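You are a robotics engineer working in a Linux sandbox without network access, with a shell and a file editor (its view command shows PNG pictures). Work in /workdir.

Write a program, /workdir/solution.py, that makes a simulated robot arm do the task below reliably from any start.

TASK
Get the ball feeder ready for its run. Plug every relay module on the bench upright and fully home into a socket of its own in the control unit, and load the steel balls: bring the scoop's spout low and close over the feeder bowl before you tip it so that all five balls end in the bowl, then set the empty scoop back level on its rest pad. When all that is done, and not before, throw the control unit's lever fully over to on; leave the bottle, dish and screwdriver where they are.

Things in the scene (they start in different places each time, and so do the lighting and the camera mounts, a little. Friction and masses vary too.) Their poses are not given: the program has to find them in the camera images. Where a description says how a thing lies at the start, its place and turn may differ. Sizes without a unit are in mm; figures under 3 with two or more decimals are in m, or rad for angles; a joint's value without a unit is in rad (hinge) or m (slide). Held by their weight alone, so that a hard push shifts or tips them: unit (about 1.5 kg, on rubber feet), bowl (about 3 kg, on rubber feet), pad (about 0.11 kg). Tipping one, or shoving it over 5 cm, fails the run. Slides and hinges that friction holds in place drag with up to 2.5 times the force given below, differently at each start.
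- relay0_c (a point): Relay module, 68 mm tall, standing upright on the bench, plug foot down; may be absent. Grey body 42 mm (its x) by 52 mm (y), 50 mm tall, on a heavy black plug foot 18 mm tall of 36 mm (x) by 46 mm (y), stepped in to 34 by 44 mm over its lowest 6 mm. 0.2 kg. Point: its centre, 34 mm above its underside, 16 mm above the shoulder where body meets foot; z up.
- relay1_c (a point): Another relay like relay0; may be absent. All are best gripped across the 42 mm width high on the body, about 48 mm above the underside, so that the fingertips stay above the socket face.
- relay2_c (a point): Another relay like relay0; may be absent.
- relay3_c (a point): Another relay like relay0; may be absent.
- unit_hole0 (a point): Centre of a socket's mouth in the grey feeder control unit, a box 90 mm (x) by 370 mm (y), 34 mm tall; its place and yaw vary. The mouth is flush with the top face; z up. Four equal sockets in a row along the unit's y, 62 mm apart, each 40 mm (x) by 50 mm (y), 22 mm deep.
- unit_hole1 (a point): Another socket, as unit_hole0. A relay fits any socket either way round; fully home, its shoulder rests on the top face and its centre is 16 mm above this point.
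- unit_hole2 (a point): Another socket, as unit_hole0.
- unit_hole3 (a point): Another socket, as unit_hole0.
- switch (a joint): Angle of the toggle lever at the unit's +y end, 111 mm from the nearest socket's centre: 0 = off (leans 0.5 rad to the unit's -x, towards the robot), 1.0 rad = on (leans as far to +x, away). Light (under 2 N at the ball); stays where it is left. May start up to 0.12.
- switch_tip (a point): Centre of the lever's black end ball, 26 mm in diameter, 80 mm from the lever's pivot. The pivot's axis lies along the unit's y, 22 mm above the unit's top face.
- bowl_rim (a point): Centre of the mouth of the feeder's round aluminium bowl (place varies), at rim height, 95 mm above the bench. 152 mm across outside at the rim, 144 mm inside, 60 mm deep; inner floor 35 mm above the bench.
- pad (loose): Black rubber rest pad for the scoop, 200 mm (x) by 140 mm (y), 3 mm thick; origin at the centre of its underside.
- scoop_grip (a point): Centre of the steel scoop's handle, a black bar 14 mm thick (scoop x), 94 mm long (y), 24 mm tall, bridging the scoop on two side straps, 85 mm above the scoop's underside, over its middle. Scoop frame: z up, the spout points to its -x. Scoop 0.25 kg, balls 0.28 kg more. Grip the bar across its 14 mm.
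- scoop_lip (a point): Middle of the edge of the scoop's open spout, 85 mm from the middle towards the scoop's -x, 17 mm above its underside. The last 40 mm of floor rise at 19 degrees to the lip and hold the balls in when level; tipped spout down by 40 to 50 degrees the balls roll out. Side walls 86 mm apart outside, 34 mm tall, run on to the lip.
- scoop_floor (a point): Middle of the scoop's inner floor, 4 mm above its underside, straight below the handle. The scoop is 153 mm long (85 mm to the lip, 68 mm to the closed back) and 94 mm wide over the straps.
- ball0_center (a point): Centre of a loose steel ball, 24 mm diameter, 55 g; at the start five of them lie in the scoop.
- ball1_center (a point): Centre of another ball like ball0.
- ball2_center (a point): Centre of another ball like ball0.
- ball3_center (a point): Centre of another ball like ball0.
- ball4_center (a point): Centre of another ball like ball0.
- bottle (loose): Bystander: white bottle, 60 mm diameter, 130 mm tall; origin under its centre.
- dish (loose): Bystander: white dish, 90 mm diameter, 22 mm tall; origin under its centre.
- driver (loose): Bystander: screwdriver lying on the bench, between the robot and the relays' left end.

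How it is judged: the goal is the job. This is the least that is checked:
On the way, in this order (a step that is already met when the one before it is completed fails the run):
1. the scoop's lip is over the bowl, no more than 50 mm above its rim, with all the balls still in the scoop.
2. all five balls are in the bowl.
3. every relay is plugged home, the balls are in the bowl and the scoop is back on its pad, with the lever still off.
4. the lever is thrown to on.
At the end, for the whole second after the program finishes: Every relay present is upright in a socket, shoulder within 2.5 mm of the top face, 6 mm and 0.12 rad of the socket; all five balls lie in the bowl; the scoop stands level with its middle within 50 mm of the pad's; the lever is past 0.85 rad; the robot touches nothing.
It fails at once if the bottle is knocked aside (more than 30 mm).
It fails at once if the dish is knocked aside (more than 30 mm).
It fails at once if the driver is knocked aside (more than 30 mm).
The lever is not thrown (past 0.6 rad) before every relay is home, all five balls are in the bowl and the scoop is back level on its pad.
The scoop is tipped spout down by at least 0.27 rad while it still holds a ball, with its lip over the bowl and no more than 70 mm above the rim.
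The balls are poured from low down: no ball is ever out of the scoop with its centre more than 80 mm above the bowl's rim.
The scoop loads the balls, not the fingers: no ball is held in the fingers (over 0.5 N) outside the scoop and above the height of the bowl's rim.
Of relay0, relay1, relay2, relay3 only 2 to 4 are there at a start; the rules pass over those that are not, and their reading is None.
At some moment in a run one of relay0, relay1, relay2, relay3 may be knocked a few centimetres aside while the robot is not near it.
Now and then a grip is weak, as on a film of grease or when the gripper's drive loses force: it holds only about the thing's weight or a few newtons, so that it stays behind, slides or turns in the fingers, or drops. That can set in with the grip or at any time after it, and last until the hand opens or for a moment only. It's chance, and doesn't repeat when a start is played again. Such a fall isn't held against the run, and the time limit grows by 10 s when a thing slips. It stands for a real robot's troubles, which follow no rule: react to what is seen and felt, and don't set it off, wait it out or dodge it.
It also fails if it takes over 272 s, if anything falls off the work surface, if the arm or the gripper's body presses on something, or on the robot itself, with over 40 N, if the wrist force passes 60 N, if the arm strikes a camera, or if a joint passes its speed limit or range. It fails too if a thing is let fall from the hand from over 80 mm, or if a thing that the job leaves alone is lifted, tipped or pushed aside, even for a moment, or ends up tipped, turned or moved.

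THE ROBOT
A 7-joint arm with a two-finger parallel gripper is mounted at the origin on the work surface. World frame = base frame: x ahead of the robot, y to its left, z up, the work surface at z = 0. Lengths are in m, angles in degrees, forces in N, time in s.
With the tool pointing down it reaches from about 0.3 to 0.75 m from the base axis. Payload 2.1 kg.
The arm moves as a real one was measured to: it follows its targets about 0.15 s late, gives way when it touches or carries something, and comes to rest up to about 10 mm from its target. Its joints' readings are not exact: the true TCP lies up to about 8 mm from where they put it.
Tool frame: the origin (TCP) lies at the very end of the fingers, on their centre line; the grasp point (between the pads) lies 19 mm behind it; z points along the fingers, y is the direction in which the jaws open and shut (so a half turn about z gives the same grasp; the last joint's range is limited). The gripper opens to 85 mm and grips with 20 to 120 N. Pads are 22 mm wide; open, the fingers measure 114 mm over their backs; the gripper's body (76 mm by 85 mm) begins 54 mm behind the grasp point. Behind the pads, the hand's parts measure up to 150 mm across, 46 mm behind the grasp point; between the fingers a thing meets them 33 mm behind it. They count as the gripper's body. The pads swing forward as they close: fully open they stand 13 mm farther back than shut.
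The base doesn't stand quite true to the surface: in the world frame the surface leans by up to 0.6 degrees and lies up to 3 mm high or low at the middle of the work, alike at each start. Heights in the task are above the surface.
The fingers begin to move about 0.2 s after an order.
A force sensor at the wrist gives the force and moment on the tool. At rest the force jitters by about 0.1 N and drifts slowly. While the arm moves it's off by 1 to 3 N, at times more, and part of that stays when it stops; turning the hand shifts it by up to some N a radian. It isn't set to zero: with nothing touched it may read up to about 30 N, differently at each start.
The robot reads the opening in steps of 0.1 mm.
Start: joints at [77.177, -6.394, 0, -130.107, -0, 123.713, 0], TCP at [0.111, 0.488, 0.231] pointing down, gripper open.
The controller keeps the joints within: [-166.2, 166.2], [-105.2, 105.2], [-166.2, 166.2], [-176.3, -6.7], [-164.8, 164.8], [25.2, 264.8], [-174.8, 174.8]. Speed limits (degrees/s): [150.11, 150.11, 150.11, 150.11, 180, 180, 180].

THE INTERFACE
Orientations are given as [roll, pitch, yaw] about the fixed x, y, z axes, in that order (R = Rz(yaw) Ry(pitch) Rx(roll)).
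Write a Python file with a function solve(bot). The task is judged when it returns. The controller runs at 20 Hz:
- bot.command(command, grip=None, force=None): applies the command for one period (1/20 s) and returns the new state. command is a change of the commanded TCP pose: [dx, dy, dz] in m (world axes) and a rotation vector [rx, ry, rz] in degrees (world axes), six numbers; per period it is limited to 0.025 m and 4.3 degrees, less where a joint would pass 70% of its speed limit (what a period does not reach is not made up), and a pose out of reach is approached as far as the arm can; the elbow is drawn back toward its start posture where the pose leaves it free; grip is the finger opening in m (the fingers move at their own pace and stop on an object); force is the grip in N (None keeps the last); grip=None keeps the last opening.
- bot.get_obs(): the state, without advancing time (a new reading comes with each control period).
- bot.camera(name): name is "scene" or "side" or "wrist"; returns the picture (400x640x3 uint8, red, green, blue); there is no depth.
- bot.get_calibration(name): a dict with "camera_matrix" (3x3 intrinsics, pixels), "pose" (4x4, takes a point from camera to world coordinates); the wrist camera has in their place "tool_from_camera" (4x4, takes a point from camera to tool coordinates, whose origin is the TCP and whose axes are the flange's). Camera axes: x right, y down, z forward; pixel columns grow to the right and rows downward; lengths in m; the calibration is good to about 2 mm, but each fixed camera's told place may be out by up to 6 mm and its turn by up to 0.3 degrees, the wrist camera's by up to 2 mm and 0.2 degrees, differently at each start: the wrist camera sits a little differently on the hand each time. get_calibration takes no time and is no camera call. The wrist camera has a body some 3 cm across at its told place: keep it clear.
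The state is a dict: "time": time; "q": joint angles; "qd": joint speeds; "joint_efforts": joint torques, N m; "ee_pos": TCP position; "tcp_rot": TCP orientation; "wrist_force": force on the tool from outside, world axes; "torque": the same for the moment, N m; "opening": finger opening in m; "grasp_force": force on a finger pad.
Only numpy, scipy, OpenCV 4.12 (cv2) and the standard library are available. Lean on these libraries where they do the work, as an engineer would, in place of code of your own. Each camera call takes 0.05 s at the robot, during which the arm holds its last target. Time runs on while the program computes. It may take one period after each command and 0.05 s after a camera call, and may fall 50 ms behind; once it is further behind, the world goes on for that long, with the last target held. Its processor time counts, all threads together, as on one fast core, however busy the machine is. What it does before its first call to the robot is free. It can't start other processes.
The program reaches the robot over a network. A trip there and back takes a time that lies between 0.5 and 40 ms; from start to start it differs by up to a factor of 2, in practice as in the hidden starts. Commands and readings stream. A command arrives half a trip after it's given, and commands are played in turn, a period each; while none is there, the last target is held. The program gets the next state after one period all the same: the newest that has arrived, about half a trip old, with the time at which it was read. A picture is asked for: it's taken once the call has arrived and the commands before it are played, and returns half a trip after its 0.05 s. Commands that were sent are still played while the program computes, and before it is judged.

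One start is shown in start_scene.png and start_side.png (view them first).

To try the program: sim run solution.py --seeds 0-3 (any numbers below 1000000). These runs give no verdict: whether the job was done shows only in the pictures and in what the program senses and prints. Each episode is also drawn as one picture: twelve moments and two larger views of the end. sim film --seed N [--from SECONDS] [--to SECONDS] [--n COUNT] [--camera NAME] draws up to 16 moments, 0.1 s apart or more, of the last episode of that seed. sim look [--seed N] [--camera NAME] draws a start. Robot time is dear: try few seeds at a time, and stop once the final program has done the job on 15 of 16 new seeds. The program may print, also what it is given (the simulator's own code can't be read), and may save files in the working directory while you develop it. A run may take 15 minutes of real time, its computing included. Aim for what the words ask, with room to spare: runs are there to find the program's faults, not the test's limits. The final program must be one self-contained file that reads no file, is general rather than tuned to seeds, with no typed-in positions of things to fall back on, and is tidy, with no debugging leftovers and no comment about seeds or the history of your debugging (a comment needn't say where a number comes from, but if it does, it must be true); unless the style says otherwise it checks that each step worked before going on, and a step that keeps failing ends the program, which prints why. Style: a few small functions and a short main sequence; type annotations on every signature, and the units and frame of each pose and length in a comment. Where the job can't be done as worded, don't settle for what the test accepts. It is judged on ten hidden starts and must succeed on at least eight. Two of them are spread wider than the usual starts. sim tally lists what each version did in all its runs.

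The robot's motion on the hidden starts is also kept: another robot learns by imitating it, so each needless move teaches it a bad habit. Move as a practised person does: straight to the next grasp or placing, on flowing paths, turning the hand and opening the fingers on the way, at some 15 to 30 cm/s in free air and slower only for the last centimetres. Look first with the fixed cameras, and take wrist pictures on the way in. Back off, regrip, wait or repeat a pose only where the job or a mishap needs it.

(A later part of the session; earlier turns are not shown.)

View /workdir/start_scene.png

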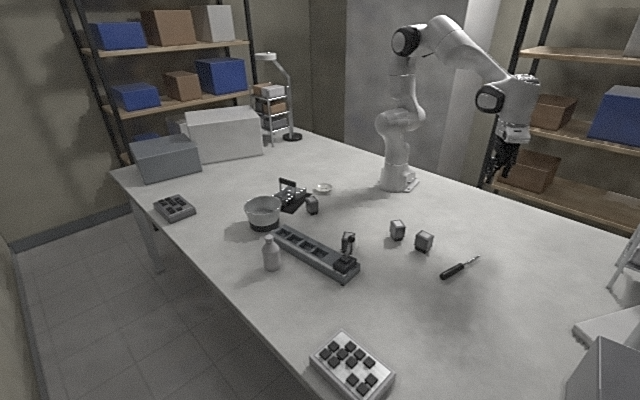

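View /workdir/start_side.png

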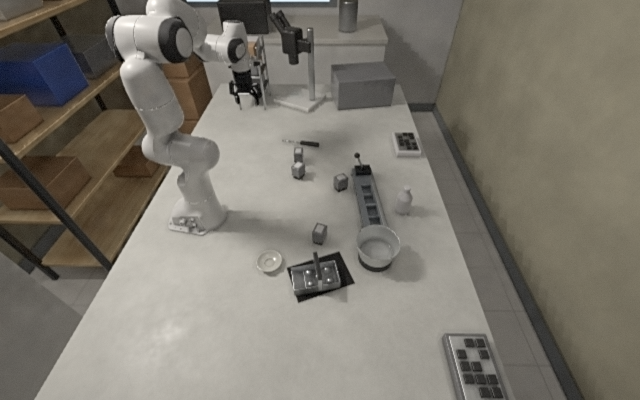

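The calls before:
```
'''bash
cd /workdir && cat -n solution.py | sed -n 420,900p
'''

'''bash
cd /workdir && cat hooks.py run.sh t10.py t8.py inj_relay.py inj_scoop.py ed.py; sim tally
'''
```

```text
   420	        """World points along the top edges of the things in the hand's way."""
   421	        things = [(self.unit, UNIT), (self.bowl, BOWL)] + [(relay, RELAY) for relay in self.relays()]
   422	        things += [(pose(self.knob(0) + (0, 0, KNOB_RADIUS)), KNOB), (self.unit @ pose(PIVOT), circle(32, 12, 0, 16))]
   423	        return np.vstack([apply(frame, model[:, :3]) for frame, model in things])
   424	
   425	
   426	def find_fixture(views: Sequence[View], models: Sequence[Array], yaws: Vector, name: str) -> Array:
   427	    """Pose of a big thing anywhere on the bench, from the fixed cameras and an edge model for each."""
   428	    grid = Grid.about(BENCH, BENCH_HALF, 0.005)
   429	    layer, xy, score = grid.best(both([edge_scores(view, model, grid, yaws) for view, model in zip(views, models)]))
   430	    if score < 0.25:
   431	        raise Failure(f"cannot see the {name}")
   432	    return pose((*xy, 0), yaws[layer])
   433	
   434	
   435	def bowl_from_afar(view: View) -> Array:
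   436	    """Edge model of the bowl's rim and of the side of its base that faces a fixed camera."""
   437	    towards = view.camera[:2, 3] - BENCH
   438	    return np.vstack([BOWL[::2], BOWL_BASE[BOWL_BASE[:, :2] @ towards > 0.02 * np.linalg.norm(towards)]])
   439	
   440	
   441	def find_relays(views: Sequence[View], scene: Scene) -> list[Array]:
   442	    """Poses of the relays that stand on the bench, from the fixed cameras."""
   443	    grid, tile = Grid.about(BENCH, BENCH_HALF, 0.004), 40
   444	    scores = both([np.block([[relay_scores(view, Grid(grid.corner + grid.cell * np.array([i, j]),
   445	                                                      np.array([tile, tile]), grid.cell), [np.pi / 4])
   446	                              for j in range(0, grid.shape[1], tile)] for i in range(0, grid.shape[0], tile)])
   447	                   for view in views])
   448	    taken = [(apply(scene.unit, (0, y, 0)), 0.06) for y in np.linspace(-0.15, 0.17, 9)]
   449	    taken += [(apply(scene.pad, (x, 0, 0)), 0.1) for x in (-0.04, 0.04)] + [(scene.bowl[:2, 3], 0.085)]
   450	    for xy, radius in taken:
   451	        scores[:, grid.near(xy, radius)] = 0
   452	    yaws, found = np.radians(np.arange(0, 180, 15)), []
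   453	    for _ in range(6):
   454	        _, xy, _ = grid.best(scores)
   455	        scores[:, grid.near(xy, 0.05)] = 0
   456	        local = Grid.about(xy, 0.018, 0.003)
   457	        layer, xy, score = local.best(both([relay_scores(v, local, yaws) for v in views]))
   458	        if score > 0.45:
   459	            found.append(pose((*xy, 0), yaws[layer]))
   460	    return found
   461	
   462	
   463	# ---------------------------------------------------------------- the robot
   464	
   465	# Modified Denavit-Hartenberg links (a, d, alpha), and the distance from the last one to flange and TCP.
   466	LINKS = ((0, 0.333, 0), (0, 0, -np.pi / 2), (0, 0.316, np.pi / 2), (0.0825, 0, np.pi / 2),
   467	         (-0.0825, 0.384, -np.pi / 2), (0, 0, np.pi / 2), (0.088, 0, np.pi / 2))
   468	FLANGE, TCP = 0.107, 0.281
   469	# Impedance and friction that reproduce the arm's logged motion (SI units; per joint, or xyz + rotation).
   470	JOINT_STIFFNESS, FLANGE_STIFFNESS = np.diag([40, 30, 50, 25, 35, 25, 10]), np.repeat([750, 15], 3)
   471	JOINT_DAMPING, FLANGE_DAMPING = np.diag([4, 6, 5, 5, 3, 2, 1]), np.repeat([37, 2], 3)
   472	JOINT_FRICTION = np.array([0.8, 1.6, 0.7, 0.85, 0.85, 0.85, 0.38])
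   473	
   474	
   475	def jacobians(joints: Array) -> tuple[Array, Array]:
   476	    """World-frame Jacobians of the flange and of the TCP."""
   477	    frame, frames = np.eye(4), []
   478	    for (a, d, alpha), angle in zip(LINKS, joints):
   479	        c, s = np.cos(alpha), np.sin(alpha)
   480	        frame = frame @ np.array([[1, 0, 0, a], [0, c, -s, 0], [0, s, c, 0], [0, 0, 0, 1]]) @ pose((0, 0, d), angle)
   481	        frames.append(frame)
   482	    axes, origins = np.array(frames)[:, :3, 2], np.array(frames)[:, :3, 3]
   483	    flange, tcp = (np.c_[np.cross(axes, apply(frame, (0, 0, z)) - origins), axes].T for z in (FLANGE, TCP))
   484	    return flange, tcp
   485	
   486	
   487	def twist(start: Array, end: Array) -> Array:
   488	    """Shift and rotation vector, in world axes, from one pose to another."""
   489	    return np.r_[end[:3, 3] - start[:3, 3], Rotation.from_matrix(end[:3, :3] @ start[:3, :3].T).as_rotvec()]
   490	
   491	
   492	def displaced(frame: Array, by: Array) -> Array:
   493	    """A pose moved by a twist."""
   494	    result = pose(frame[:3, 3] + by[:3])
   495	    result[:3, :3] = Rotation.from_rotvec(by[3:]).as_matrix() @ frame[:3, :3]
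   496	    return result
   497	
   498	
   499	def drag_offset(joints: Array, velocity: Array, error: Array) -> Array:
   500	    """Twist by which the target must lead the hand to overcome the arm's damping and joint friction."""
   501	    flange, tcp = jacobians(joints)
   502	    inverse = tcp.T @ np.linalg.inv(tcp @ tcp.T + 1e-4 * np.eye(6))
   503	    elbow_return = -0.7 * joints[2] * (np.eye(7) - inverse @ tcp)[2]
   504	    torque = (JOINT_DAMPING + flange.T * FLANGE_DAMPING @ flange) @ inverse @ velocity
   505	    torque += JOINT_FRICTION * np.tanh((inverse @ (velocity + 1.5 * error) + elbow_return) / 0.03)
   506	    return tcp @ np.linalg.solve(JOINT_STIFFNESS + flange.T * FLANGE_STIFFNESS @ flange, torque)
   507	
   508	
   509	class Robot:
   510	    """Streams smoothed hand targets, makes up for the arm's drag and sag, and takes pictures."""
   511	    SMOOTHING = np.hanning(10)[1:-1] / np.hanning(10).sum()
   512	
   513	    def __init__(self, bot: Any) -> None:
   514	        self.bot, self.state = bot, bot.get_obs()
   515	        self.aim = np.r_[self.state["ee_pos"], np.radians(self.state["tcp_rot"])]  # hand, before smoothing
   516	        self.aim[3] %= 2 * np.pi
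   517	        self.aims = deque([self.aim] * len(self.SMOOTHING), len(self.SMOOTHING))
   518	        self.path = deque([self.aim] * 4, 4)  # smoothed hands, as far back as the arm lags
   519	        self.sent, self.trim = hand_pose(self.aim), np.zeros(6)
   520	        self.touching = False  # a contact holds the hand back, so its error must not be trimmed out
   521	        self.opening, self.squeeze = 0.085, SQUEEZE
   522	        self.width = 0.0  # of the thing in the fingers, 0 for none
   523	
   524	    @property
   525	    def hand(self) -> Array:
   526	        """The measured hand."""
   527	        angles = self.aim[3:] + wrap(np.radians(self.state["tcp_rot"]) - self.aim[3:])
   528	        return np.r_[self.state["ee_pos"], angles]
   529	
   530	    @property
   531	    def force(self) -> Array:
   532	        """Wrist force in world axes, not zeroed."""
   533	        return np.array(self.state["wrist_force"])
   534	
   535	    def step(self) -> None:
   536	        """Play one control period. Raises Mishap when the thing in the fingers is gone."""
   537	        self.aims.append(self.aim)
   538	        self.path.append(self.SMOOTHING @ np.array(self.aims))
   539	        due, older, old, new = (hand_pose(hand) for hand in self.path)
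   540	        velocity = twist(old, new) / PERIOD
   541	        acceleration = (velocity - twist(older, old) / PERIOD) / PERIOD
   542	        pace = np.linalg.norm(twist(due, older)[:3]) / PERIOD
   543	        error = twist(hand_pose(self.hand), due) * (not self.touching) / (1 + (pace / 0.15) ** 2)
   544	        limit = np.repeat([0.015, 0.04], 3)
   545	        self.trim = np.clip(self.trim + 0.05 * error, -limit, limit)
   546	        lead = drag_offset(np.radians(self.state["q"]), velocity, error) - 0.035 * velocity
   547	        lead[:3] += 0.007 * acceleration[:3]
   548	        change = twist(self.sent, displaced(new, lead + 0.25 * error + self.trim))
   549	        change /= max(1, np.linalg.norm(change[:3]) / 0.024, np.linalg.norm(change[3:]) / 0.074)
   550	        self.state = self.bot.command(np.r_[change[:3], np.degrees(change[3:])], self.opening, self.squeeze)
   551	        self.sent = displaced(self.sent, change)
   552	        if self.width and self.state["grasp_force"] < 0.85 * SQUEEZE:
   553	            self.squeeze = FULL_SQUEEZE
   554	        if self.state["opening"] < self.width - 0.006:
   555	            self.width = 0.0
   556	            raise Mishap("the fingers lost their hold")
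   557	
   558	    def move(self, goal: Array, speed: float = FAST, rate: float = TURN_RATE,
   559	             until: Callable[[], bool] | None = None) -> bool:
   560	        """Lead the hand straight to the goal; the next move blends in. True if `until` cut it short."""
   561	        start = self.aim
   562	        duration = max(np.linalg.norm((goal - start)[:3]) / speed, np.linalg.norm((goal - start)[3:]) / rate)
   563	        for part in np.linspace(0, 1, int(np.ceil(duration / PERIOD)) + 1)[1:]:
   564	            self.aim = start + part * (goal - start)
   565	            self.step()
   566	            if until and until():
   567	                return True
   568	        return False
   569	
   570	    def wait(self, seconds: float, until: Callable[[], bool] | None = None) -> bool:
   571	        """Keep the aim for a while. True if `until` cut it short."""
   572	        for _ in range(round(seconds / PERIOD)):
   573	            if until and until():
   574	                return True
   575	            self.step()
   576	        return False
   577	
   578	    def arrived(self, tolerance: float) -> bool:
   579	        """Whether the hand is within a distance of its aim; a turn counts as its arc at 0.1 m."""
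   580	        return bool(np.linalg.norm((self.hand - self.aim) * np.repeat([1, 0.1], 3)) < tolerance)
   581	
   582	    def settle(self, tolerance: float) -> None:
   583	        """Let the hand arrive within a distance of its aim."""
   584	        self.wait(1.0, lambda: self.arrived(tolerance))
   585	
   586	    def press(self, goal: Array, speed: float, limit: float, tolerance: float = 0.001) -> bool:
   587	        """Move to within a tolerance of the goal, but stop where the force against the motion passes the limit.
   588	
   589	        True if it stopped on a contact.
   590	        """
   591	        direction = (goal - self.hand)[:3] / np.linalg.norm((goal - self.hand)[:3])
   592	        free = self.force
   593	
   594	        def blocked() -> bool:
   595	            self.touching = bool((free - self.force) @ direction > limit)
   596	            return self.touching
   597	
   598	        if not self.move(goal, speed, until=blocked):
   599	            self.wait(0.7, lambda: blocked() or self.arrived(tolerance))
   600	        if self.touching:
   601	            self.aim = self.aim + np.r_[direction * ((self.hand - self.aim)[:3] @ direction), 0, 0, 0]
   602	            self.aims.extend([self.aim] * len(self.aims))
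   603	            self.path.extend([self.aim] * len(self.path))
   604	        return self.touching
   605	
   606	    def grip(self, width: float) -> None:
   607	        """Shut the fingers on a thing of the given width. Raises Mishap if there is no firm hold on it."""
   608	        self.opening, self.squeeze = 0.0, SQUEEZE
   609	        self.wait(0.25)
   610	        firm = self.wait(0.8, lambda: self.state["grasp_force"] > 0.6 * SQUEEZE)
   611	        self.touching = False
   612	        if not firm or abs(self.state["opening"] - width) > 0.005:
   613	            raise Mishap("the fingers got no firm hold")
   614	        self.width = width
   615	
   616	    def release(self, opening: float) -> None:
   617	        """Open the fingers and wait until they are free."""
   618	        self.opening, self.width = opening, 0.0
   619	        self.wait(1.0, lambda: self.state["opening"] > opening - 0.004)
   620	        self.touching = False
   621	
   622	    def look(self, name: str = "wrist") -> View:
   623	        """Take a picture; for the wrist camera the fingers are masked out."""
   624	        before, start = self.hand, self.state["time"]
   625	        picture, calibration = self.bot.camera(name), self.bot.get_calibration(name)
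   626	        self.state = self.bot.get_obs()
   627	        part = np.clip(1 - PERIOD / max(self.state["time"] - start, PERIOD), 0, 1)
   628	        tool = hand_pose(before + part * (self.hand - before))
   629	        grey = cv2.GaussianBlur(cv2.cvtColor(picture, cv2.COLOR_RGB2GRAY).astype(np.float32), (0, 0), 0.7)
   630	        camera = tool @ calibration["tool_from_camera"] if name == "wrist" else calibration["pose"]
   631	        view = View(np.log(grey + 15), calibration["camera_matrix"], camera, np.zeros_like(grey), tool)
   632	        view.clear[4:-4, 4:-4] = 1
   633	        if name == "wrist":
   634	            inner = self.state["opening"] / 2
   635	            finger = ((inner, 0.0), (inner + 0.016, 0.0), (inner, -0.07), (0.08, -0.07))  # tool y, z
   636	            for side in (-1, 1):
   637	                view.hide(apply(tool, [(x, side * y, z) for x in (-0.013, 0.03) for y, z in finger]))
   638	            view.clear[-25:] = 0
   639	        return view
   640	
   641	
   642	# ---------------------------------------------------------------- moving about
   643	
   644	def clear_height(scene: Scene, hands: Array, opening: float, margin: float, hang: float | None = None) -> float:
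   645	    """Lowest TCP height at which these downward hands stay a level margin away from every obstacle.
   646	
   647	    hang is how far a relay in the fingers reaches below the TCP.
   648	    """
   649	    points, height = scene.obstacles(), 0.0
   650	    for hand in hands:
   651	        x, y, _ = np.abs(apply(np.linalg.inv(pose(hand[:3], hand[5])), points)).T - margin
   652	        out = y - opening / 2  # beyond a pad's face
   653	        parts = [(np.hypot(x, y) < 0.034 if hang else x < -1, -(hang or 0)),  # the relay
   654	                 ((x < 0.011) & (out < 0.015), 0.0),  # fingers
   655	                 ((x < 0.020) & (out < 0.033), np.interp(out, (0.015, 0.033), (0.041, 0.050))),  # knuckles
   656	                 ((x < 0.040) & (y < 0.075), 0.070)]  # body
   657	        underside = np.select(*zip(*parts), np.inf)
   658	        height = max(height, (points[:, 2] - underside).max())
   659	    return height
   660	
   661	
   662	def travel(robot: Robot, scene: Scene, goal: Array) -> None:
   663	    """Take the empty hand to the goal, first up and in the end down where something stands in the way."""
   664	    height = clear_height(scene, np.linspace(robot.aim, goal, 20), robot.opening, 0.025) + 0.02
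   665	    robot.move(at_height(robot.aim, max(robot.aim[2], height)))
   666	    robot.move(at_height(goal, max(goal[2], height)))
   667	    robot.move(goal)
   668	
   669	
   670	def look_in_passing(robot: Robot, spot: Array, goal: Array) -> View:
   671	    """Head for the goal on a path bent to pass near a spot (world xy); picture it when the camera is nearest."""
   672	    def offset(hand: Array) -> Array:
   673	        return apply(hand_pose(hand), (-0.06, 0, 0))[:2] - spot
   674	
   675	    via = min(np.linspace(robot.aim, goal, 40), key=lambda hand: np.linalg.norm(offset(hand)))
   676	    via[:2] -= offset(via) * max(0, 1 - 0.06 / np.linalg.norm(offset(via)))
   677	    robot.move(via)
   678	    robot.move(goal, until=lambda: offset(robot.hand) @ (goal - via)[:2] > 0)
   679	    return robot.look()
   680	
   681	
   682	def take(robot: Robot, grasp: Array, approach: float, width: float) -> None:
   683	    """Come in along the fingers over the approach distance, feeling for obstacles, and grip."""
   684	    robot.move(np.r_[apply(hand_pose(grasp), (0, 0, -approach)), grasp[3:]], CAREFUL)
   685	    if robot.press(grasp, 0.1, 8.0, 0.006) and np.linalg.norm((robot.hand - grasp)[:3]) > 0.025:
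   686	        raise Mishap("the fingers ran into something")
   687	    robot.grip(width)
   688	
   689	
   690	def lift_off(robot: Robot, goal: Array, speed: float, model: Array, held: Array) -> None:
   691	    """Lift to the goal's height and go there. A thing that slips on the way up is put back, and Mishap raised."""
   692	    start = robot.aim
   693	    robot.move(at_height(start, goal[2]), speed)
   694	    robot.move(goal, speed, until=lambda: robot.hand[2] > min(goal[2] - 0.015, start[2] + 0.06))
   695	    try:
   696	        check_hold(robot, model, held)
   697	    except Mishap:
   698	        put_down(robot, start)
   699	        raise
   700	    robot.move(goal, speed)
   701	
   702	
   703	def check_hold(robot: Robot, model: Array, held: Array) -> None:
   704	    """Raise Mishap if the grip has gone slack or the thing has slid from its pose in the tool frame."""
   705	    slide = np.linalg.norm(locate_held(robot.look(), model, held)[:3, 3] - held[:3, 3])
   706	    if slide > 0.011 or robot.state["grasp_force"] < 0.3 * SQUEEZE:
   707	        raise Mishap("the grip is slipping")
   708	
   709	
   710	def put_down(robot: Robot, rest: Array, margin: float = 0.035) -> None:
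   711	    """Carry the thing level to above the hand at which it rests, feel down from a margin above that, let go."""
   712	    robot.move(at_height(rest, max(robot.aim[2], rest[2] + margin)), CAREFUL if margin > 0.02 else FAST)
   713	    robot.move(at_height(rest, rest[2] + margin), CAREFUL)
   714	    robot.settle(0.015)
   715	    robot.press(at_height(rest, rest[2] - 0.012), CREEP, 6.0)
   716	    robot.release(robot.width + 0.02)
   717	
   718	
   719	def retry(robot: Robot, scene: Scene, step: Callable[[Robot, Scene, bool], None]) -> None:
   720	    """Run a step until it works; it is told whether a mishap came before."""
   721	    for attempt in range(TRIES):
   722	        try:
   723	            return step(robot, scene, attempt > 0)
   724	        except Mishap as mishap:
   725	            print(f"{step.__name__}: {mishap}")
   726	            robot.release(max(robot.state["opening"] + 0.01, 0.05) if robot.opening == 0 else robot.opening)
   727	    raise Failure(f"{step.__name__} went wrong {TRIES} times")
   728	
   729	
   730	# ---------------------------------------------------------------- the relays
   731	
   732	def without_relays(view: View, relays: Sequence[Array]) -> View:
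   733	    """The view with these relays masked out."""
   734	    for relay in relays:
   735	        view.hide(apply(relay, box(46, 56, 18, 69)))
   736	    return view
   737	
   738	
   739	def sight_relay(robot: Robot, scene: Scene, guess: Array) -> Array | None:
   740	    """Pose of the relay that should stand near the guess, from a wrist picture on the way down to it."""
   741	    above = grip_hand(pose(guess[:3, 3], yaw_of(guess)), 0.135, np.pi / 2)
   742	    travel(robot, scene, above)
   743	    robot.opening = 0.062
   744	    robot.move(at_height(above, above[2] - 0.015), CAREFUL)
   745	    robot.wait(0.2)
   746	    relay, share = locate(without_relays(robot.look(), scene.relays()), RELAY, guess, 0.06, np.pi / 2)
   747	    return relay if share > 0.6 else None
   748	
   749	
   750	def search_relay(robot: Robot, scene: Scene, guess: Array) -> Array:
   751	    """Pose of a relay that has gone astray, however it stands or lies, from wrist pictures higher up."""
   752	    robot.opening = 0.085
   753	    for shift in (0.04, 0.12, -0.04):
   754	        travel(robot, scene, down(apply(pose(guess[:3, 3] * (1, 1, 0), np.pi / 2), (shift, 0, 0.18)), np.pi / 2))
   755	        robot.settle(0.004)
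   756	        view = without_relays(robot.look(), scene.relays())
   757	        middle = pose((*apply(view.tool, (-0.04, 0, 0))[:2], SEATED_Z))
   758	        relay, share = locate(view, RELAY, middle, 0.12, np.pi / 2, sure=False)
   759	        if share > 0.85:
   760	            return relay
   761	        relay, share = locate_lying(view, scene.unit, middle)
   762	        if share > 0.68:
   763	            return relay
   764	    raise Failure("cannot find a relay that went astray")
   765	
   766	
   767	def socket_holding(scene: Scene, relay: Array) -> float | None:
   768	    """The y, in the unit's frame, of the socket in which the relay is fully home, if there is one."""
   769	    for y in SOCKET_Y:
   770	        if distance(relay, scene.seat(y)) < 0.008 and abs(relay[2, 3] - scene.seat(y)[2, 3]) < 0.007:
   771	            return y
   772	    return None
   773	
   774	
   775	def standing_grasp(robot: Robot, scene: Scene, relay: Array) -> tuple[Array, float]:
   776	    """Hand and width for gripping an upright relay; sets the opening.
   777	
   778	    Next to an obstacle the grip is narrower and higher, and as a last resort across the relay's length.
   779	    """
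   780	    if relay[2, 2] > 0.99:
   781	        relay = pose(relay[:3, 3], yaw_of(relay))
   782	    options = []
   783	    for width, turn, gap, highest in ((RELAY_WIDTH, 0, 0.020, RELAY_TCP_Z + 0.006), (RELAY_WIDTH, 0, 0.010, RELAY_TCP_Z_MAX),
   784	                                      (RELAY_LENGTH, np.pi / 2, 0.010, RELAY_TCP_Z_MAX)):
   785	        frame = relay @ pose((0, 0, 0), turn)
   786	        height = clear_height(scene, [grip_hand(frame, 0, robot.aim[5])], width + gap, 0.004) + 0.002 - relay[2, 3]
   787	        options.append((max(height - highest, 0), height, frame, width, gap))
   788	    _, height, frame, width, gap = min(options, key=lambda option: option[0])
   789	    robot.opening = width + gap
   790	    return grip_hand(frame, np.clip(height, RELAY_TCP_Z, RELAY_TCP_Z_MAX), robot.aim[5]), width
   791	
   792	
   793	def lying_grasp(robot: Robot, relay: Array) -> tuple[Array, float]:
   794	    """Hand and width for gripping a fallen relay, leaning towards its top so that it can be stood up."""
   795	    width = RELAY_WIDTH if abs(relay[2, 0]) < 0.5 else RELAY_LENGTH
   796	    level = pose(apply(relay, (0, 0, 0.046)) + (0, 0, 0.005), np.arctan2(-relay[0, 2], relay[1, 2]))
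   797	    robot.opening = width + 0.018
   798	    return grip_hand(level @ turned("x", -0.5), -0.019, robot.aim[5]), width
   799	
   800	
   801	def stand_aside(robot: Robot, scene: Scene, held: Array) -> Array:
   802	    """Stand the relay in the fingers on a bare part of the bench, and return its pose there."""
   803	    grid = Grid.about(BENCH, BENCH_HALF, 0.005)
   804	    plan = cv2.GaussianBlur(scene.overview.plan(grid.corner, grid.shape, 0, grid.cell), (0, 0), 1.0)
   805	    bare = np.hypot(*np.gradient(plan)) < 0.05
   806	    for point in scene.obstacles()[::4]:
   807	        bare &= ~grid.near(point, 0.02)
   808	    room = np.minimum(distance_transform_edt(bare) * grid.cell, 0.14)
   809	    room *= grid.near((0, 0), 0.6) & ~grid.near((0, 0), 0.4)
   810	    room -= 0.1 * grid.ranges(robot.aim[:2])
   811	    spot = pose((*grid.best(room[None])[1], scene.unit[2, 3]))
   812	    # A leaning hand keeps its reach if it leans square to the arm.
   813	    lean = np.linalg.inv(held)[:2, 2]
   814	    yaw = bearing(spot) - np.arctan2(lean[1], lean[0]) + np.pi / 2
   815	    rest = place_hand(pose(spot[:3, 3], yaw), held, robot.aim[5])
   816	    robot.move(at_height(robot.aim, 0.19))
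   817	    robot.move(at_height(rest, 0.19))
   818	    put_down(robot, rest)
   819	    robot.move(at_height(rest, 0.14))
   820	    return hand_pose(rest) @ held
   821	
   822	
   823	def insert(robot: Robot, scene: Scene, held: Array) -> None:
   824	    """Carry the relay in the fingers to the next free socket, press it home and let go."""
   825	    y = next(y for y in SOCKET_Y if y not in scene.filled)
   826	    hover = place_hand(pose((0, 0, 0.042)) @ scene.seat(y), held, np.pi / 2)
   827	    hang = held[2, 3]
   828	    height = clear_height(scene, np.linspace(robot.aim, hover, 20), RELAY_WIDTH, 0.025, hang) + 0.018
   829	    lift_off(robot, at_height(hover, max(height, hover[2], robot.aim[2] + 0.03)), FAST, LABEL, held)
   830	    robot.press(at_height(hover, hover[2] - 0.002), CAREFUL, 10.0, 0.008)
   831	    for attempt in range(TRIES):
   832	        view = robot.look()
   833	        try:
   834	            held = locate_held(view, LABEL, held)
   835	        except Mishap:
   836	            put_down(robot, place_hand(scene.seat(y), held, np.pi / 2))
   837	            raise
   838	        view.hide(apply(view.tool @ held, box(38, 48, 0, 18)))
   839	        without_relays(view, [view.tool @ held] + scene.relays())
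   840	        unit, share = locate(view, UNIT, scene.unit, *((0.008, 0.02) if scene.filled else (0.025, 0.07)))
   841	        if share > 0.5:
   842	            scene.unit = unit
   843	            scene.lever = unit if y == SOCKET_Y[0] else scene.lever
   844	        # Each further try feels a little to another side.
   845	        nudge = 0.002 * min(attempt, 1) * np.array([np.cos(attempt * np.pi / 2), np.sin(attempt * np.pi / 2), 0])
   846	        home = place_hand(scene.seat(y) @ pose(nudge), held, np.pi / 2)
   847	        robot.move(at_height(home, home[2] + 0.027), 0.08)
   848	        robot.settle(0.003)
   849	        robot.press(at_height(home, home[2] - 0.005), CREEP, 7.0)
   850	        if robot.hand[2] < home[2] + 0.008:
   851	            robot.release(RELAY_WIDTH + 0.014)
   852	            return
   853	        robot.touching = False
   854	        robot.move(at_height(home, home[2] + 0.038), 0.1)
   855	        robot.settle(0.004)
   856	    raise Failure("a relay will not go into its socket")
   857	
   858	
   859	def plug_relay(robot: Robot, scene: Scene, again: bool) -> None:
   860	    """Plug in the nearest loose relay; one that lies or is hemmed in is only stood where it can be gripped."""
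   861	    if not again:
   862	        scene.loose.sort(key=lambda relay: distance(relay, hand_pose(robot.aim)))
   863	    guess = scene.loose.pop(0)
   864	    relay = None if again else sight_relay(robot, scene, guess)
   865	    if relay is None:
   866	        relay = search_relay(robot, scene, guess)
   867	        if relay[2, 2] > 0.99 and socket_holding(scene, relay) is None:
   868	            closer = sight_relay(robot, scene, relay)
   869	            relay = relay if closer is None else closer
   870	    if socket_holding(scene, relay) is None:
   871	        standing = relay[2, 2] > 0.7
   872	        grasp, width = standing_grasp(robot, scene, relay) if standing else lying_grasp(robot, relay)
   873	        scene.loose.insert(0, relay)
   874	        take(robot, grasp, 0.05 if standing else 0.07, width)
   875	        scene.loose.pop(0)
   876	        try:
   877	            held = np.linalg.inv(hand_pose(robot.hand)) @ relay
   878	            if not standing or width != RELAY_WIDTH:
   879	                scene.loose.append(stand_aside(robot, scene, held))
   880	                return
   881	            held[1, 3] = 0  # the jaws have centred it
   882	            insert(robot, scene, held)
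   883	            relay, share = locate(robot.look(), LABEL, hand_pose(robot.hand) @ held, 0.012, 0.0)
   884	            if share < 0.7 or socket_holding(scene, relay) is None:
   885	                raise Mishap("the relay is not home")
   886	        except Mishap:
   887	            scene.loose.insert(0, pose(robot.hand[:3]))
   888	            raise
   889	    scene.filled.append(socket_holding(scene, relay))
   890	
   891	
   892	# ---------------------------------------------------------------- the balls
   893	
   894	def sight_scoop(robot: Robot, scene: Scene, again: bool) -> None:
   895	    """Find the scoop from above; at first also refine the bowl, on the way, and the pad."""
   896	    above = grip_hand(pose(scene.scoop[:3, 3] * (1, 1, 0), yaw_of(scene.scoop)), 0.23 if again else 0.19, np.pi / 2)
   897	    robot.move(at_height(robot.aim, max(robot.aim[2], 0.16)))
   898	    robot.opening = 0.05
   899	    if again:
   900	        robot.move(above)
```

```text

# ---- development hooks
import pickle as _pk, time as _tm
np.set_printoptions(precision=4,suppress=True,linewidth=200)
_L=dict(steps=[],views=[],fits=[],notes=[]); _R=[]
def note(*a):
    s='%.2f '%_R[0].state['time']+' '.join('%.2f'%x if isinstance(x,float) else str(x) for x in a); print(s); _L['notes'].append(s)
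_step,_look,_init,_refine,_solve=Robot.step,Robot.look,Robot.__init__,refine,solve
class _Bot:
    def __init__(s,b): s.b=b
    def __getattr__(s,n): return getattr(s.b,n)
    def camera(s,n): s.pic=s.b.camera(n); return s.pic
def _i(s,b): _init(s,_Bot(b)); _R.append(s)
def _s(s):
    try: _step(s)
    finally: _L['steps'].append(dict(s.state,aim=s.aim,path=s.path[-1],trim=s.trim,hand=s.hand,want=s.opening))
def _l(s,name='wrist'):
    a=s.state; v=_look(s,name); v.n=len(_L['views']); _L['views'].append(dict(name=name,pic=s.bot.pic,K=v.matrix,cam=v.camera,tool=v.tool,clear=v.clear,a=a,b=s.state)); return v
def refine(view,model,guess,*a,**k):
    r=_refine(view,model,guess,*a,**k); _L['fits'].append((view.n,model,guess,r[0],r[1])); return r
Robot.step,Robot.look,Robot.__init__=_s,_l,_i
def solve(bot):
    try: _solve(bot)
    finally:
        for v in _L['views']: v['clear']=np.packbits(v['clear']>0)
        n='data/r_%d.pkl'%(_tm.time_ns()//1000000%10**8); _pk.dump(_L,open(n,'wb')); print('saved',n)
def _d(T): return '%s y%.1f t%.1f'%((T[:3,3]*1e3).round(1),np.degrees(yaw_of(T)),np.degrees(np.arccos(np.clip(abs(T[2,2]),0,1))))
def _nm(m): return next((k for k,v in globals().items() if v is m and k.isupper()),len(m))
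def _wrap(name,fmt):
    f=globals()[name]
    def g(*a,**k):
        r=f(*a,**k); note(name,fmt(r,*a)); return r
    g.__name__=name; globals()[name]=g
_wrap('locate',lambda r,v,m,g,*a:'%s %s s%.2f d%s'%(_nm(m),_d(r[0]),r[1],((r[0]-g)[:3,3]*1e3).round(0)))
_wrap('locate_lying',lambda r,*a:'%s s%.2f'%(_d(r[0]),r[1]))
_wrap('locate_held',lambda r,v,m,h:'%s d%s s%.2f'%(_nm(m),((r-h)[:3,3]*1e3).round(1),_L['fits'][-1][4]))
_wrap('count_balls',lambda r,*a:r)
_wrap('find_relays',lambda r,*a:len(r))
_wrap('standing_grasp',lambda r,ro,s,T:'h%.0f w%.0f o%.0f'%((r[0][2]-T[2,3])*1e3,r[1]*1e3,ro.opening*1e3))
_sh=socket_holding
def socket_holding(s,T):
    r=_sh(s,T)
    if r is not None and _L.get('last') is not T: note('seated',((T-s.seat(r))[:3,3]*1e3).round(1)); _L['last']=T
    return r
_press=Robot.press
def _p(s,goal,speed,*a):
    r=_press(s,goal,speed,*a)
    if r or speed<.05: note('press',r,((s.hand-goal)[:3]*1e3).round(1))
    return r
Robot.press=_p
_step2=Robot.step
def _s2(s):
    q=s.squeeze; _step2(s)
    if s.squeeze>q: note('SLACK %.0f'%s.state['grasp_force'])
Robot.step=_s2
#!/bin/bash
cd /workdir; cat solution.py hooks.py $2 > dev.py; sim run dev.py --seeds $1
from t8 import *
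import solution as S
def pk(V,Ms,yaws,r):
    g=S.Grid.about(S.BENCH,S.BENCH_HALF,.005); sc=S.both([S.edge_scores(v,M,g,yaws) for v,M in zip(V,Ms)]); l,xy,s=g.best(sc); sc[:,g.near(xy,r)]=0
    return '%s %4d %.2f/%.2f'%(xy,np.degrees(yaws[l]),s,g.best(sc)[2])
class R:
    def __init__(s,V): s.V=V
    def look(s,n): return s.V[n=='scene']
ob=S.Grid.best
for f,vs in list(starts())[int(sys.argv[1]) if len(sys.argv)>1 else 0:]:
    V=[view(v) for v in vs]; sc=[]
    def b(g,s):
        r=ob(g,s)
        if g.cell==.003: sc.append(round(r[2],2))
        return r
    S.Grid.best=b; S.survey(R(V)); S.Grid.best=ob
    print(f[-12:-4],'B',pk(V,[S.bowl_from_afar(v) for v in V],[0],.03),'U',pk(V,[S.UNIT[::2]]*2,np.radians(np.arange(-36,37,2.4)),.03),'P',pk(V,[S.PAD]*2,np.radians(np.arange(-90,90,6)),.03),sc)
from show import *
import glob
np.set_printoptions(precision=3,suppress=True)
def starts():
    seen=[]
    for f in sorted(glob.glob('data/*.pkl')):
        d=pickle.load(open(f,'rb'))
        if 'side' in d: vs=[dict(pic=d[n][0],K=d[n][1]['camera_matrix'],cam=d[n][1]['pose'],tool=np.eye(4),clear=np.packbits(np.ones((400,640),bool))) for n in ('side','scene')]
        elif 'views' in d: vs=d['views'][:2]
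        else: continue
        k=round(float(vs[0]['cam'][0,3]),6)
        if k not in seen: seen.append(k); yield f,vs
def peaks(V,M,yaws,r):
    g=S.Grid.about(S.BENCH,S.BENCH_HALF,.005); sc=S.both([S.edge_scores(v,M,g,yaws) for v in V]); o=[]
    for k in range(2):
        l,xy,s=g.best(sc); sc[:,g.near(xy,r)]=0; o.append((xy,round(s,2)))
    return o
if __name__=='__main__':
  for f,vs in starts():
    V=[view(v) for v in vs]; print(f[-12:],peaks(V,S.BOWL,[0],.03))
    if '23255085' in f: sheet([cv2.resize(v['pic'][100:330,200:480],None,fx=3,fy=3,interpolation=cv2.INTER_CUBIC) for v in vs],2)
import random as _rnd
_I=dict(n=0,left=3,t=None,open=0)
_grip=Robot.grip
def _g(s,w,f):
    _grip(s,w,f); _I['t']=None
    if w==RELAY_WIDTH and _I['left'] and _I['n']%2==0: _I['t']=_rnd.SystemRandom().randint(6,22); _I['left']-=1
    _I['n']+=1
Robot.grip=_g
def _cmd(s,c,g,f):
    if _I['t'] is not None and _R[0].width:
        _I['t']-=1
        if _I['t']==0: note('INJECT',_R[0].hand[:3].round(3))
        if -3<_I['t']<=0: g=_R[0].width+.006
    return s.b.command(c,g,f)
_Bot.command=_cmd
def load_balls(*a): raise Failure('test end')
import random as _rnd
_I=dict(n=0,t=None)
_grip=Robot.grip
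def _g(s,w):
    _grip(s,w); _I['t']=None
    if _I['n']==0: _I['t']=_rnd.SystemRandom().randint(62,135)
    _I['n']+=1
Robot.grip=_g
def _cmd(s,c,g,f):
    if _I['t'] is not None and _R[0].width:
        _I['t']-=1
        if _I['t']==0: note('INJECT',_R[0].hand.round(3))
        if -4<_I['t']<=0: g=_R[0].width+.002
    return s.b.command(c,g,f)
_Bot.command=_cmd
def plug_relay(r,s,a): s.loose.clear(); s.unit[2,3]=.003; r.move(down((*s.unit[:2,3]-(.05,.1),.2),1.57))
def throw_lever(*a): raise Failure('test end')
s=open('solution.py').read()
def rep(a,b):
    global s
    assert s.count(a)==1,(a,s.count(a)); s=s.replace(a,b)
def between(a,b,new):
    global s
    i=s.index(a); j=s.index(b,i) if b else len(s); s=s[:i]+new+s[j:]
def save(): open('solution.py','w').write(s)
version 1, probe0.py: 1 runs, on seeds 0; peak wrist force 0 N, highest fall 0 mm, largest shift of a thing to be left alone 0 mm
version 2, probe0.py: 11 runs, on seeds 1-11; peak wrist force 0 N, highest fall 0 mm, largest shift of a thing to be left alone 0 mm
version 3, probe1.py: 1 runs, on seeds 0; peak wrist force 2 N, highest fall 0 mm, largest shift of a thing to be left alone 0 mm
version 4, dev.py: 1 runs, on seeds 0; peak wrist force 11 N, highest fall 0 mm, largest shift of a thing to be left alone 0 mm
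version 5, dev.py: 7 runs, on seeds 0-6; peak wrist force 32 N, highest fall 77 mm, largest shift of a thing to be left alone 0 mm
version 6, dev.py: 4 runs, on seeds 2-5; peak wrist force 13 N, highest fall 80 mm, largest shift of a thing to be left alone 0 mm
version 7, dev.py: 4 runs, on seeds 7-10; peak wrist force 18 N, highest fall 129 mm, largest shift of a thing to be left alone 174 mm
version 8, dev.py: 4 runs, on seeds 11-14; peak wrist force 13 N, highest fall 78 mm, largest shift of a thing to be left alone 0 mm
version 9, dev.py: 8 runs, on seeds 15-22; peak wrist force 16 N, highest fall 98 mm, largest shift of a thing to be left alone 0 mm
version 10, dev.py: 4 runs, on seeds 23-26; peak wrist force 60 N, highest fall 67 mm, largest shift of a thing to be left alone 0 mm
The program as it stands hasn't run.
```

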